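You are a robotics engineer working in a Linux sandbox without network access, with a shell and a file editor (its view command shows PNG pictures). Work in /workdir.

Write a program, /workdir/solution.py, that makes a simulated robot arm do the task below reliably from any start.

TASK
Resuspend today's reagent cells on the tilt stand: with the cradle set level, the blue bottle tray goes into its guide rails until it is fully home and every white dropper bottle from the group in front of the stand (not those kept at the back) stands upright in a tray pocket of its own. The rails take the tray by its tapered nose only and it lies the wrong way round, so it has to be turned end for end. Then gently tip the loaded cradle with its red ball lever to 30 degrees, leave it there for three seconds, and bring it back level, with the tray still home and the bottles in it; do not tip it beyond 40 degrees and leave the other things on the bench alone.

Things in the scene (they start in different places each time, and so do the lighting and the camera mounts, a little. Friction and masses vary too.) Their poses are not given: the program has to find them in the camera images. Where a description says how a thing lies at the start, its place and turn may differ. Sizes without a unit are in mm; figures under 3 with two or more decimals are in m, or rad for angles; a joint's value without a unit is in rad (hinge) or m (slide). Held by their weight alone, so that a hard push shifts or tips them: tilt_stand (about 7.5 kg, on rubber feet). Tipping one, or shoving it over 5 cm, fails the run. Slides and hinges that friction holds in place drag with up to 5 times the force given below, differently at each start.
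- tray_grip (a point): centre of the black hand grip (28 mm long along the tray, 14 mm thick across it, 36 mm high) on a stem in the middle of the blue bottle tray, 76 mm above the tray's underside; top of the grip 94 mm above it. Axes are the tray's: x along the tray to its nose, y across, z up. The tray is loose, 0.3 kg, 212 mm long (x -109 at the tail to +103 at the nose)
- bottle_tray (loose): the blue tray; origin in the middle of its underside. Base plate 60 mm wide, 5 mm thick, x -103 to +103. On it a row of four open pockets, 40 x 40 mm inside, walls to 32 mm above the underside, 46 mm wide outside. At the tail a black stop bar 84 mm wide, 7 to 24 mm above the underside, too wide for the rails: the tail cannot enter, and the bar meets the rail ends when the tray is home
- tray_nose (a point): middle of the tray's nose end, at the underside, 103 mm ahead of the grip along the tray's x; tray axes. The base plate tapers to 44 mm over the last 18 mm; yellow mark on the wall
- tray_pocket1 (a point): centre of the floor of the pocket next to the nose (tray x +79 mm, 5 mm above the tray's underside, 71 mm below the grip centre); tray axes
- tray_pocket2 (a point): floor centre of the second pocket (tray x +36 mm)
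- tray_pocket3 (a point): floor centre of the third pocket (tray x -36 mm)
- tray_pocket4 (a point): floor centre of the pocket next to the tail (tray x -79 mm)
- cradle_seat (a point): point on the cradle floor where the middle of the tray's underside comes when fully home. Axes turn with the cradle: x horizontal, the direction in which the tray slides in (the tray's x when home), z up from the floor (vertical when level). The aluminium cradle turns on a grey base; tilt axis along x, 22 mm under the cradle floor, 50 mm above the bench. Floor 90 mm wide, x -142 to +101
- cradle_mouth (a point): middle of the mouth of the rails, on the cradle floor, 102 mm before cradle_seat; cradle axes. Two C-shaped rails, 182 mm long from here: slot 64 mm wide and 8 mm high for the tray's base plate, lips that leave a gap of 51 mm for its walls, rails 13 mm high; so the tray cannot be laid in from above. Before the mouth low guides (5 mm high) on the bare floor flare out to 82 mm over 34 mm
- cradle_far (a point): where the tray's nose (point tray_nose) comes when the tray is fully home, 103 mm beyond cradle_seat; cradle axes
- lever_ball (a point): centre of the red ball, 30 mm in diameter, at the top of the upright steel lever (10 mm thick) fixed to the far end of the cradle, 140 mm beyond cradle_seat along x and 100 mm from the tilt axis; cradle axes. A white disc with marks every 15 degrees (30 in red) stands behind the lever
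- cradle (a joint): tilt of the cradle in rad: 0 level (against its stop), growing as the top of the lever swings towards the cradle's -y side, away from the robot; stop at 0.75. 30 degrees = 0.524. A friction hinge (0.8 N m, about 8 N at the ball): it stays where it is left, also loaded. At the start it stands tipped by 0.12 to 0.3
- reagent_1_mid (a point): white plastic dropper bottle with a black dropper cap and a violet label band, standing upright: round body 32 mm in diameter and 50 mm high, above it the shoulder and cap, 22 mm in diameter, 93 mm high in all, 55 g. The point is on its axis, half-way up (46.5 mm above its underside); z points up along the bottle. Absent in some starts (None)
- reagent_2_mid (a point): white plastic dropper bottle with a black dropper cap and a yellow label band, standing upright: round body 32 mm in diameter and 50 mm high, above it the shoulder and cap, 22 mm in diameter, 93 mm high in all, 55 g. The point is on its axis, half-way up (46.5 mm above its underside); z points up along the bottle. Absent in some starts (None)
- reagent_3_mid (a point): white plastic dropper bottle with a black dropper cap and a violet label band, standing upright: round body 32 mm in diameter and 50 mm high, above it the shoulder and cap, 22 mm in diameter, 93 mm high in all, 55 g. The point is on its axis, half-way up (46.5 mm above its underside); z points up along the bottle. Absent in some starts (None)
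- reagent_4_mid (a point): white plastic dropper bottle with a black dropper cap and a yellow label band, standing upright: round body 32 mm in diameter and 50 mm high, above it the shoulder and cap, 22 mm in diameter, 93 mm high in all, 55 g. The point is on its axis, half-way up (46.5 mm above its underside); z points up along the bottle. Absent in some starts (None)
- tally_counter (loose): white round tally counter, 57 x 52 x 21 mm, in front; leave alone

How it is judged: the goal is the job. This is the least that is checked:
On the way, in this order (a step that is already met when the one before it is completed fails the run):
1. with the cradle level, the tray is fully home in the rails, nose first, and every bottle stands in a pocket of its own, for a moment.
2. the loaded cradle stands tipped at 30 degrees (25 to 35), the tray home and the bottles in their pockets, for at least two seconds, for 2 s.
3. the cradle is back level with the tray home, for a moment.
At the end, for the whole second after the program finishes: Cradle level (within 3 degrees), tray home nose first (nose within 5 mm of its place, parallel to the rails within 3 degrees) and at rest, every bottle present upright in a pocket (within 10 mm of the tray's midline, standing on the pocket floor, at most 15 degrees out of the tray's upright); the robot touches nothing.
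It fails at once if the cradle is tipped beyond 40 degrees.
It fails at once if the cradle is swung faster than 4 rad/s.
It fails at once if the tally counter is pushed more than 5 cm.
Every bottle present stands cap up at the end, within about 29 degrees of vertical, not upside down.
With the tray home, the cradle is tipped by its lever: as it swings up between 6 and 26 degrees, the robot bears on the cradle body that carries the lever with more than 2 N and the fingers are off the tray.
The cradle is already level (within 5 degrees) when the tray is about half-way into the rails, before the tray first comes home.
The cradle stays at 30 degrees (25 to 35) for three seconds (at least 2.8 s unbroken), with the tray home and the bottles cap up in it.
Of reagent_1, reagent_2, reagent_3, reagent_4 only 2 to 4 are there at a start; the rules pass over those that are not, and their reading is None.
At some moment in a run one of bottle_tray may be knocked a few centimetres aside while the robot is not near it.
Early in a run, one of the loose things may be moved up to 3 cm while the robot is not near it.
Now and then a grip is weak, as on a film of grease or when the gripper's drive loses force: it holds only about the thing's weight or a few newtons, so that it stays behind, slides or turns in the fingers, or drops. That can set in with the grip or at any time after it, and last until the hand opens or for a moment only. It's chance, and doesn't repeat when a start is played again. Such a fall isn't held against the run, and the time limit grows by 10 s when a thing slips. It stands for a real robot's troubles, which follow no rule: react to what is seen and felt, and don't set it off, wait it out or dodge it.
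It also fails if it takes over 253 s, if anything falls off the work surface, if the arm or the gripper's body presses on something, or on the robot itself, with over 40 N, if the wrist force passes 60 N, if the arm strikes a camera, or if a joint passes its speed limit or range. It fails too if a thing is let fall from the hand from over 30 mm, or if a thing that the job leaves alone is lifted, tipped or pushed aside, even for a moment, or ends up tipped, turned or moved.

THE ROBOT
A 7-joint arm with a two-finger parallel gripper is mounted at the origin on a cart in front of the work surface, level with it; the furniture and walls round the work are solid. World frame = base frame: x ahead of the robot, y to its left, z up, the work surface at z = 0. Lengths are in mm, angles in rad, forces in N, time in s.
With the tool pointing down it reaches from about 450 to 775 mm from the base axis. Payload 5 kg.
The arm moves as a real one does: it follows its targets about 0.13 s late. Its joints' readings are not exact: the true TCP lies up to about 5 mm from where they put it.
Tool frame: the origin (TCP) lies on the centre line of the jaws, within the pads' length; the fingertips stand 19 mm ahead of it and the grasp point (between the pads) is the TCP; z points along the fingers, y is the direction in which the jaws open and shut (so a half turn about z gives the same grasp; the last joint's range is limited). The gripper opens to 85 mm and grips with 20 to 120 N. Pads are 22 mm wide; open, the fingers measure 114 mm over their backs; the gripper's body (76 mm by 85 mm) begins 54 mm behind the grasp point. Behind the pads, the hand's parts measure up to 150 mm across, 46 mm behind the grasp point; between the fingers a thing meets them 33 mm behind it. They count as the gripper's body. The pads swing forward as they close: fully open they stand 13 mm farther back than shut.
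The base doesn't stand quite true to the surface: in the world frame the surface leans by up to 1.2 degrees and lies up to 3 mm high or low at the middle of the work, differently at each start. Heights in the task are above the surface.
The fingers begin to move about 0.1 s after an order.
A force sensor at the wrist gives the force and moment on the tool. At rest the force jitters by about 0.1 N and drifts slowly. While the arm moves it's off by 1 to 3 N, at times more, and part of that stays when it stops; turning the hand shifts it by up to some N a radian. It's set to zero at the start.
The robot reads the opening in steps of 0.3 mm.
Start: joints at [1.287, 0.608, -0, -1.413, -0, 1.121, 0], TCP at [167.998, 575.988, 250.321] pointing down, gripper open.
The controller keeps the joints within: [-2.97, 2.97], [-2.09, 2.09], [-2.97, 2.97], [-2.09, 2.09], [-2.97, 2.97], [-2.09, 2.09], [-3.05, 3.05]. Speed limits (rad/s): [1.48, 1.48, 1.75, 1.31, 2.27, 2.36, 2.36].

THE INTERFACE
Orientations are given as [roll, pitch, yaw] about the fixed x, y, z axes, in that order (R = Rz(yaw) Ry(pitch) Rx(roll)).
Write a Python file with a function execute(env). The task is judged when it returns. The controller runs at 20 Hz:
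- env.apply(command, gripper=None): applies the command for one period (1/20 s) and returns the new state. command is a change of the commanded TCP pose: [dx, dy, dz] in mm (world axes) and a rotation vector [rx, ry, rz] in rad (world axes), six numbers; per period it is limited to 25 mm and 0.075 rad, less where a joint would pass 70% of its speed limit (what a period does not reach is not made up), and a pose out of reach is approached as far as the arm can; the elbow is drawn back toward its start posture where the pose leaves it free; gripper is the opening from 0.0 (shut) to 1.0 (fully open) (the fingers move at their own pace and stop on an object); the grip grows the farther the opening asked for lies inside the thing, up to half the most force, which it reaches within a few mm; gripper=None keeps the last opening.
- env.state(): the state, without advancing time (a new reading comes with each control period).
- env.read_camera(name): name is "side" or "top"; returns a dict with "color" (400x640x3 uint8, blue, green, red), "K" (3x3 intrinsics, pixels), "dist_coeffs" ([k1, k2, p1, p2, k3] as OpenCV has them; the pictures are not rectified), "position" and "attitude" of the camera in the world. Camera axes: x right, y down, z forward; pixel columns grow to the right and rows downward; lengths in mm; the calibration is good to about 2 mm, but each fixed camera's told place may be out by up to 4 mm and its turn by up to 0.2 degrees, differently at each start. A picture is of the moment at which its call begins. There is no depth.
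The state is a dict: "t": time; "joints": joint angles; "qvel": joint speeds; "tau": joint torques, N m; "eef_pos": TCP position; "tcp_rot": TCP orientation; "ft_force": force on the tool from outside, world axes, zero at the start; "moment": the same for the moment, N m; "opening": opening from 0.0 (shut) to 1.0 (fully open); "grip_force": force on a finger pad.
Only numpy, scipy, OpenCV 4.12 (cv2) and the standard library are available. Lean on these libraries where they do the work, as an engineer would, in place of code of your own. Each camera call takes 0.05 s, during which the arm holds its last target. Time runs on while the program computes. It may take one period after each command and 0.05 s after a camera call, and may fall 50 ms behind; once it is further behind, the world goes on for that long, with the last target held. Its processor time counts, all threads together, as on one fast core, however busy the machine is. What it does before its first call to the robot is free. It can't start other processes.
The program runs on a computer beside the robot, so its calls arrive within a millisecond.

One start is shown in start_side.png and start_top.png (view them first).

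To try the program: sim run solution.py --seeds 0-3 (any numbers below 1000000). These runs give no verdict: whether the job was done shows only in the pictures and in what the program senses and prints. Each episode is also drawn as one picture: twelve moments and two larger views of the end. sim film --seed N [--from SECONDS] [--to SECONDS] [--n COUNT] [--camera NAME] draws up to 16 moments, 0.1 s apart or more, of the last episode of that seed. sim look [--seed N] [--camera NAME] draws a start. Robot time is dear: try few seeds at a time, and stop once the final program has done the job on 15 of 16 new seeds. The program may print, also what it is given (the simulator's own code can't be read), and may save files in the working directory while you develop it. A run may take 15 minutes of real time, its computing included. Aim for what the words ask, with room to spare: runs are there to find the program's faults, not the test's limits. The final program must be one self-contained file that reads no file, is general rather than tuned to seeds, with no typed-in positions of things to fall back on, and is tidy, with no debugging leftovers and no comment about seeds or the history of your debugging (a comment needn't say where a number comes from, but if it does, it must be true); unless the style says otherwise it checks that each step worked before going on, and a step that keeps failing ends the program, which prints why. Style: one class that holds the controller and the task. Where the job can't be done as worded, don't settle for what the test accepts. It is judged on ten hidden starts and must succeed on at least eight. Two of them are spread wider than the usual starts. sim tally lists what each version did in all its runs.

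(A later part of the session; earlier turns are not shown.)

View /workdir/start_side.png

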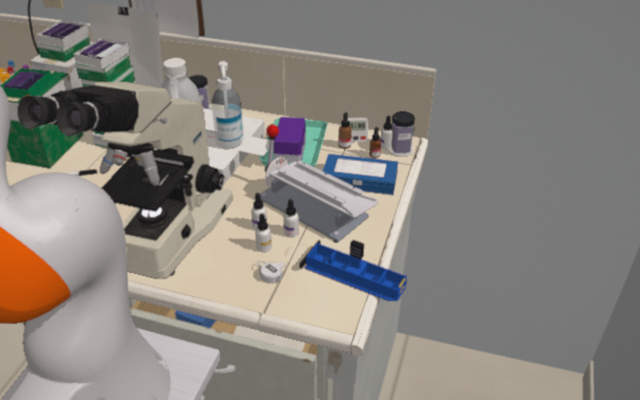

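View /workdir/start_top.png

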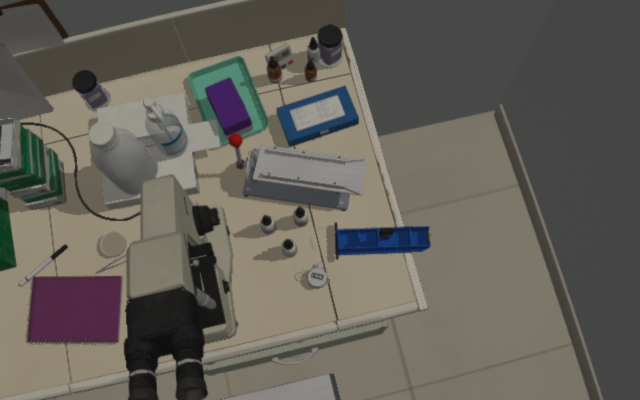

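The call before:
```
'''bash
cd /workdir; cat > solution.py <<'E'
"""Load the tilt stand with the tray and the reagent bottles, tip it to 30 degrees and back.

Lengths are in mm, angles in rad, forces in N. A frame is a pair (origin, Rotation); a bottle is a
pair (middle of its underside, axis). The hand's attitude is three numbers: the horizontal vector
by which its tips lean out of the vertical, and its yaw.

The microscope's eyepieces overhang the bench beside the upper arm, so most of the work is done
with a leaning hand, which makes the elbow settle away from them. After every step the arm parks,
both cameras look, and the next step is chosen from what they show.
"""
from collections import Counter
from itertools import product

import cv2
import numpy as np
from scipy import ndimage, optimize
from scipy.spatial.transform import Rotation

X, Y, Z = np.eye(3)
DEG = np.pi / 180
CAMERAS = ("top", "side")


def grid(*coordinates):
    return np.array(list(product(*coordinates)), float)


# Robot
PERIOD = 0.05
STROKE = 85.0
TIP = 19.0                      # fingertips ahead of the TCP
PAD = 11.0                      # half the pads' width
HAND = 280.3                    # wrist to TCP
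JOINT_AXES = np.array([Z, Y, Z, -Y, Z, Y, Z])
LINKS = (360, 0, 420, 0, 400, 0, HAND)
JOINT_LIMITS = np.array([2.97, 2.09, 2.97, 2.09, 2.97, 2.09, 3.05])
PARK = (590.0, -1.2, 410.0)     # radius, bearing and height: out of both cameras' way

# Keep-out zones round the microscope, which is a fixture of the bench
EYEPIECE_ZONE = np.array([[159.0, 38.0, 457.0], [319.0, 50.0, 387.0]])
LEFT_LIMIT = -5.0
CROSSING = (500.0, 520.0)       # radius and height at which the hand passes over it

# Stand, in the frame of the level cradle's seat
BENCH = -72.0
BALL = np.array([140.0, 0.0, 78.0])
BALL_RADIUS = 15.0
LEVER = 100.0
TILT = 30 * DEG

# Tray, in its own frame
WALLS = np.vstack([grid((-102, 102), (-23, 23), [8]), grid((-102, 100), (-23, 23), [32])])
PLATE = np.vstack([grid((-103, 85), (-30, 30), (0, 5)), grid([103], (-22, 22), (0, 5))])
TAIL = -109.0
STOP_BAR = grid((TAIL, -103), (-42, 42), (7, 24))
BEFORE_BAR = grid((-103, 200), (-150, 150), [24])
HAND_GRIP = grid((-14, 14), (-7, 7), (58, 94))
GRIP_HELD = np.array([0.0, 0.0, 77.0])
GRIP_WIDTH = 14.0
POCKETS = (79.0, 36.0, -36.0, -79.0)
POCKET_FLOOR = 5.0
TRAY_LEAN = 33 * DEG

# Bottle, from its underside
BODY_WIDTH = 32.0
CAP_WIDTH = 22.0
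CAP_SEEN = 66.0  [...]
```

```text
[-72.2   2.6   1.4] [-71.9  -0.   -0.1] 0.57354015 [] 0.09859061241149902
4 (array([-52.5, -30.3,  44. ]), array([-27.4,  60.8,  74.5]), array([60.4], dtype=float32)) 1.2524700164794922
[-0.3  2.2  0.8] [ 0.   0.  -0.6] 0.60533756 [] 0.09243106842041016
4 (array([-99.8,   2.7,  67.3]), array([99.9, -2.5, -4.4]), array([57.5], dtype=float32)) 1.0215816497802734
[0.  1.8 0.5] [-0.1 -0.  -0.4] 0.5760773 [] 0.10944199562072754
3 (array([69.3,  3.9, 14.4]), array([44. , 12.4, 88.9]), array([82.5], dtype=float32)) 0.9752748012542725
[-0.7  2.2  1.7] [-0.7  0.   0.4] 0.50544226 [-36.0] 0.09294414520263672
1 (array([21.4, 19.4, 57.8]), array([ 75.5, -65.1,   7.5]), array([84.2], dtype=float32)) 1.023949384689331
0 [ 375.6 -314.8   -6.8] [-103.2    1.    -0. ] 0.68 [ 0.5  0.5 -0. ] 2 0.27
1 [ 380.8 -333.8   -0.7] [-113.4   -1.     0. ] 0.66 [0.  1.6 0. ] 4 0.3
2 [ 398.  -314.4    0.8] [-124.4    1.     0. ] 0.56 [ 0.1  1.  -0. ] 4 0.28
3 [ 371.2 -335.6   -6.4] [-121.4   -0.2   -0. ] 0.64 [-0.3  0.7  0. ] 4 0.28
4 [ 397.6 -351.7    5.7] [-110.6   -1.1    0. ] 0.6 [0.9 1.  0. ] 4 0.29
5 [ 363.9 -346.7    1. ] [-118.4    0.4   -0. ] 0.66 [0.7 1.  0. ] 4 0.3
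6 [ 397.9 -305.5    7.6] [-111.2   -0.     0. ] 0.69 [-0.1  0.2  0. ] 2 0.26
7 [ 405.1 -309.2   -2.6] [-101.3    1.1    0. ] 0.69 [0.5 0.6 0. ] 4 0.26
8 [ 409.8 -338.6   -1.5] [-114.5   -0.1   -0. ] 0.56 [ 0.8  1.  -0. ] 4 0.25
9 [ 388.2 -320.8   -8.6] [-115.    -0.3   -0. ] 0.59 [0.8 0.8 0. ] 3 0.26
10 [ 413.5 -316.7    1.4] [-95.6   0.9  -0. ] 0.47 [ 0.5  1.3 -0. ] 2 0.38
11 [ 364.4 -307.6    9.7] [-122.4   -0.9    0. ] 0.51 [-0.5  1.4 -0. ] 3 0.21
seed 1: ran (162.96 s, 1.26 s of it while the program computed)
  peaks (forces smoothed over 0.04 s; joint_speed as a share of its limit): {'wrist_N': 24.35, 'joint_speed': 0.7}
  printed:
    id 36806 mingap (np.float64(17.4), 35.4, 'grip_tray') {'level the cradle': 1, 'put the tray into the rails': 2, 'push the tray home': 1, 'load bottle 1': 1, 'load bottle 2': 1, 'load bottle 3': 1, 'load bottle 4': 1, 'tip the cradle': 1}
    0.0-0.0 find_ball -> ([647.5 -65.2 144. ], {})
    0.0-0.0 find_stand -> (F([ 603.6 -199.1   67.3] [78.4  0.   0. ] loc), 0.160)
    8.2-8.2 lever_attitude -> [0.6 0.5 0.9]
    11.0-12.8 touch -> [637.4 -57.  141.7] | Fmax 5 open 57.9 grip 0 loc[146.   -4.4  74.4]
    14.2-15.8 touch -> [629.3 -81.1 171.1] | Fmax 9 open 0.0 grip 0 loc[120.7  -1.3 103.9]
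    16.8-18.1 touch -> [655.8 -49.  170.3] | Fmax 9 open 0.0 grip 0 loc[157.6 -20.8 103. ]
    8.2-18.3 calibrate -> [648.7 -63.5 149. ] | Fmax 9 open 0.0 grip 0
    18.3-18.3 find_stand -> (F([ 605.3 -197.5   72.2] [78.3  0.   0. ] loc[ 1.9 -1.4  5. ]), 0.155)
    18.3-18.3 lever_attitude -> [0.6 0.5 1. ]
    18.3-20.8 take_lever -> [-0.4 -0.1 -1. ] | Fmax 12 open 28.1 grip 25
    20.8-23.9 swing -> True | Fmax 23 open 28.1 grip 25
    18.3-25.1 level_cradle -> None | Fmax 23 open 39.9 grip 0
    27.6-29.0 touch -> [ 580.5 -318.    94.4] | Fmax 8 open 0.0 grip 0 loc[-123.1   -0.    22.2]
    25.1-29.0 feel_pitch -> None | Fmax 8 open 0.0 grip 0
    31.7-31.7 find_ball -> ([634.3 -60.6 150.6], {})
    31.7-31.7 find_stand -> (F([ 604.2 -197.4   72.8] [78.4  0.1  0. ] loc[-0.2  1.1  0.6]), 0.020)
    31.7-31.7 find_tray -> F([ 383.6 -331.5    2.3] [-113.4   -0.8    0. ] loc[-175.6  191.2  -70.6])
    31.7-31.7 find_standing_bottles -> ([ 505.6 -164.     0.7], [434.7 -75.7   0.7], [ 434.4 -150.6    0.7], [509.6 -94.2   0.7])
    31.7-31.7 find_ball -> ([634.3 -60.6 150.6], {})
    31.7-31.7 find_tray_in_rails -> None
    31.7-31.7 find_tray -> F([ 383.6 -331.5    2.3] [-113.4   -0.8    0. ] loc[-175.6  191.2  -70.6])
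    31.7-38.6 grip_tray -> True | Fmax 3 open 13.3 grip 61
    31.7-39.5 turn_tray -> None | Fmax 3 open 2.1 grip 0
    31.7-39.5 insert_tray -> None | Fmax 3 open 2.1 grip 0
    44.6-44.6 find_ball -> ([634.3 -60.6 150.6], {})
    44.6-44.6 find_tray_in_rails -> None
    44.6-44.6 find_tray -> F([ 351.2 -368.4    3.6] [-116.4   -0.7   -0. ] loc[-218.3  215.4  -69.4])
    44.6-50.5 grip_tray -> True | Fmax 3 open 13.3 grip 62
    56.1-57.5 touch -> [ 351.7 -367.6   80.9] | Fmax 23 open 13.3 grip 61 loc[-217.5  215.2    7.9]
    54.6-57.9 set_tray_down -> None | Fmax 23 open 34.0 grip 0
    44.6-59.6 turn_tray -> F([ 351.8 -364.8    3.6] [63.5  0.   0. ] loc[-214.6  215.6  -69.4]) | Fmax 23 open 13.3 grip 59
    62.3-62.3 tray_in_hand -> True
    62.8-64.5 touch -> [ 563.6 -405.   150.9] | Fmax 4 open 13.3 grip 58 loc[-211.6    0.1   77.9]
    62.8-69.7 slide_in -> True | Fmax 4 open 13.3 grip 58
    44.6-69.7 insert_tray -> None | Fmax 23 open 13.3 grip 58
    72.8-72.8 find_ball -> ([634.3 -60.6 150.7], {})
    72.8-72.8 find_tray_in_rails -> F([ 597.1 -234.1   73.6] [78.3  0.1 -0. ] loc[-37.4   1.6   0.8])
    72.8-72.8 filled_pockets -> ()
    74.8-74.8 find_tray_in_rails -> F([ 598.6 -234.6   72.7] [78.4  0.1  0. ] loc[-37.6   0.   -0.1])
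    76.4-78.2 touch -> None | Fmax 2 open 0.0 grip 0
    78.2-79.6 touch -> [ 581.1 -320.3  101.5] | Fmax 14 open 0.0 grip 0 loc[-125.    -0.    28.6]
    72.8-79.8 push_tray_home -> None | Fmax 14 open 0.0 grip 0
    82.5-82.5 find_ball -> ([634.3 -60.6 150.6], {})
    82.5-82.5 find_tray_in_rails -> F([ 604.6 -197.8   73.1] [78.4  0.1 -0. ] loc[-0.3  1.5  0.3])
    82.5-82.5 filled_pockets -> ()
    82.5-82.5 find_standing_bottles -> ([ 505.6 -164.     0.7], [434.7 -75.7   0.7], [ 434.4 -150.6    0.7], [509.6 -94.2   0.7])
    82.5-82.5 plan_loading -> ([ 434.4 -150.6    0.7], [0.3 0.5 1.1], [0.3 0.5 1.1])
    88.6-88.6 find_tray_in_rails -> F([ 606.  -198.6   72.5] [78.4  0.1  0. ] loc[-0.8 -0.  -0.3])
    89.8-92.9 touch -> [ 620.9 -118.9  152.4] | Fmax 26 open 20.7 grip 59 loc[80.1  1.4 79.7]
    89.7-92.9 lower_bottle -> True | Fmax 26 open 20.7 grip 59
    82.5-92.9 load_bottle -> None | Fmax 26 open 20.7 grip 59
    96.4-96.4 find_ball -> ([634.3 -60.6 150.6], {})
    96.4-96.4 find_tray_in_rails -> F([ 604.5 -197.7   73.6] [78.4  0.1 -0. ] loc[-0.2  1.7  0.9])
    96.4-96.4 filled_pockets -> (79.000)
    96.4-96.4 find_standing_bottles -> ([ 505.6 -164.     0.7], [434.7 -75.7   0.7], [509.6 -94.2   0.7])
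    96.4-96.4 plan_loading -> ([ 505.6 -164.     0.7], [0.3 0.5 1.1], [0.1 0.6 1.4])
    102.3-102.3 find_tray_in_rails -> F([ 606.1 -198.2   72.5] [78.4  0.1  0. ] loc[-0.4  0.  -0.3])
    103.4-106.5 touch -> [ 612.2 -161.   153.3] | Fmax 27 open 20.7 grip 59 loc[37.2  1.4 80.6]
    103.3-106.5 lower_bottle -> True | Fmax 27 open 20.7 grip 59
    96.4-106.5 load_bottle -> None | Fmax 27 open 20.7 grip 59
    109.9-109.9 find_ball -> ([634.3 -60.6 150.6], {})
    109.9-109.9 find_tray_in_rails -> F([ 604.7 -197.7   73.5] [78.2  0.1 -0. ] loc[-0.2  1.4  0.7])
    109.9-109.9 filled_pockets -> (79.000, 36.000)
    109.9-109.9 find_standing_bottles -> ([434.7 -75.7   0.7], [509.6 -94.2   0.7])
    109.9-109.9 plan_loading -> ([509.6 -94.2   0.7], [0.2 0.6 1.2], [0.1 0.6 1.4])
    116.3-116.3 find_tray_in_rails -> F([ 606.  -198.8   72.8] [78.4  0.1  0. ] loc[-1.   0.   0.1])
    117.5-120.5 touch -> [ 597.7 -231.6  154. ] | Fmax 22 open 20.7 grip 59 loc[-34.9   1.5  81.2]
    117.4-120.5 lower_bottle -> True | Fmax 22 open 20.7 grip 59
    109.9-120.5 load_bottle -> None | Fmax 22 open 20.7 grip 59
    123.6-123.6 find_ball -> ([634.3 -60.6 150.6], {})
    123.6-123.6 find_tray_in_rails -> F([ 604.8 -197.6   73.7] [78.3  0.1 -0. ] loc[-0.1  1.4  0.9])
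    123.6-123.6 filled_pockets -> (79.000, 36.000, -36.000)
    123.6-123.6 find_standing_bottles -> ([434.7 -75.7   0.7])
    123.6-123.6 plan_loading -> ([434.7 -75.7   0.7], [0.2 0.6 1.3], [0.1 0.6 1.4])
    130.7-130.7 find_tray_in_rails -> F([ 606.1 -198.3   73.1] [78.4  0.1  0. ] loc[-0.6 -0.   0.4])
    131.8-134.9 touch -> [ 589.1 -273.7  153.5] | Fmax 25 open 20.7 grip 59 loc[-77.8   1.5  80.6]
    131.7-134.9 lower_bottle -> True | Fmax 25 open 20.7 grip 59
    123.6-134.9 load_bottle -> None | Fmax 25 open 20.7 grip 59
    137.9-137.9 find_ball -> ([634.3 -60.6 150.6], {})
    137.9-137.9 find_tray_in_rails -> F([ 604.5 -197.6   74.4] [78.4  0.1 -0. ] loc[-0.1  1.7  1.6])
    137.9-137.9 filled_pockets -> (79.000, 36.000, -36.000, -79.000)
    137.9-137.9 lever_attitude -> [0.6 0.5 1. ]
    137.9-144.4 take_lever -> [-0.4 -0.2 -0.5] | Fmax 8 open 28.1 grip 25
    144.4-149.2 swing -> True | Fmax 19 open 28.1 grip 25
    149.2-149.2 felt_tilt -> 0.524
    149.2-149.2 felt_tilt -> 0.524
    152.2-152.2 felt_tilt -> 0.524
    152.2-157.5 swing -> True | Fmax 25 open 28.1 grip 25
    137.9-158.7 tip_cradle -> None | Fmax 25 open 39.9 grip 0
    161.4-161.4 find_ball -> ([634.4 -60.5 150.6], {})
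    161.4-161.4 find_tray_in_rails -> F([ 605.2 -198.1   74.4] [78.4  0.1 -0. ] loc[-0.5  0.9  1.7])
    161.4-161.4 filled_pockets -> (79.000, 36.000, -36.000, -79.000)
    END OK
seed 1 drawn, picture: /workdir/pics/film_19_1.png
1 run
```

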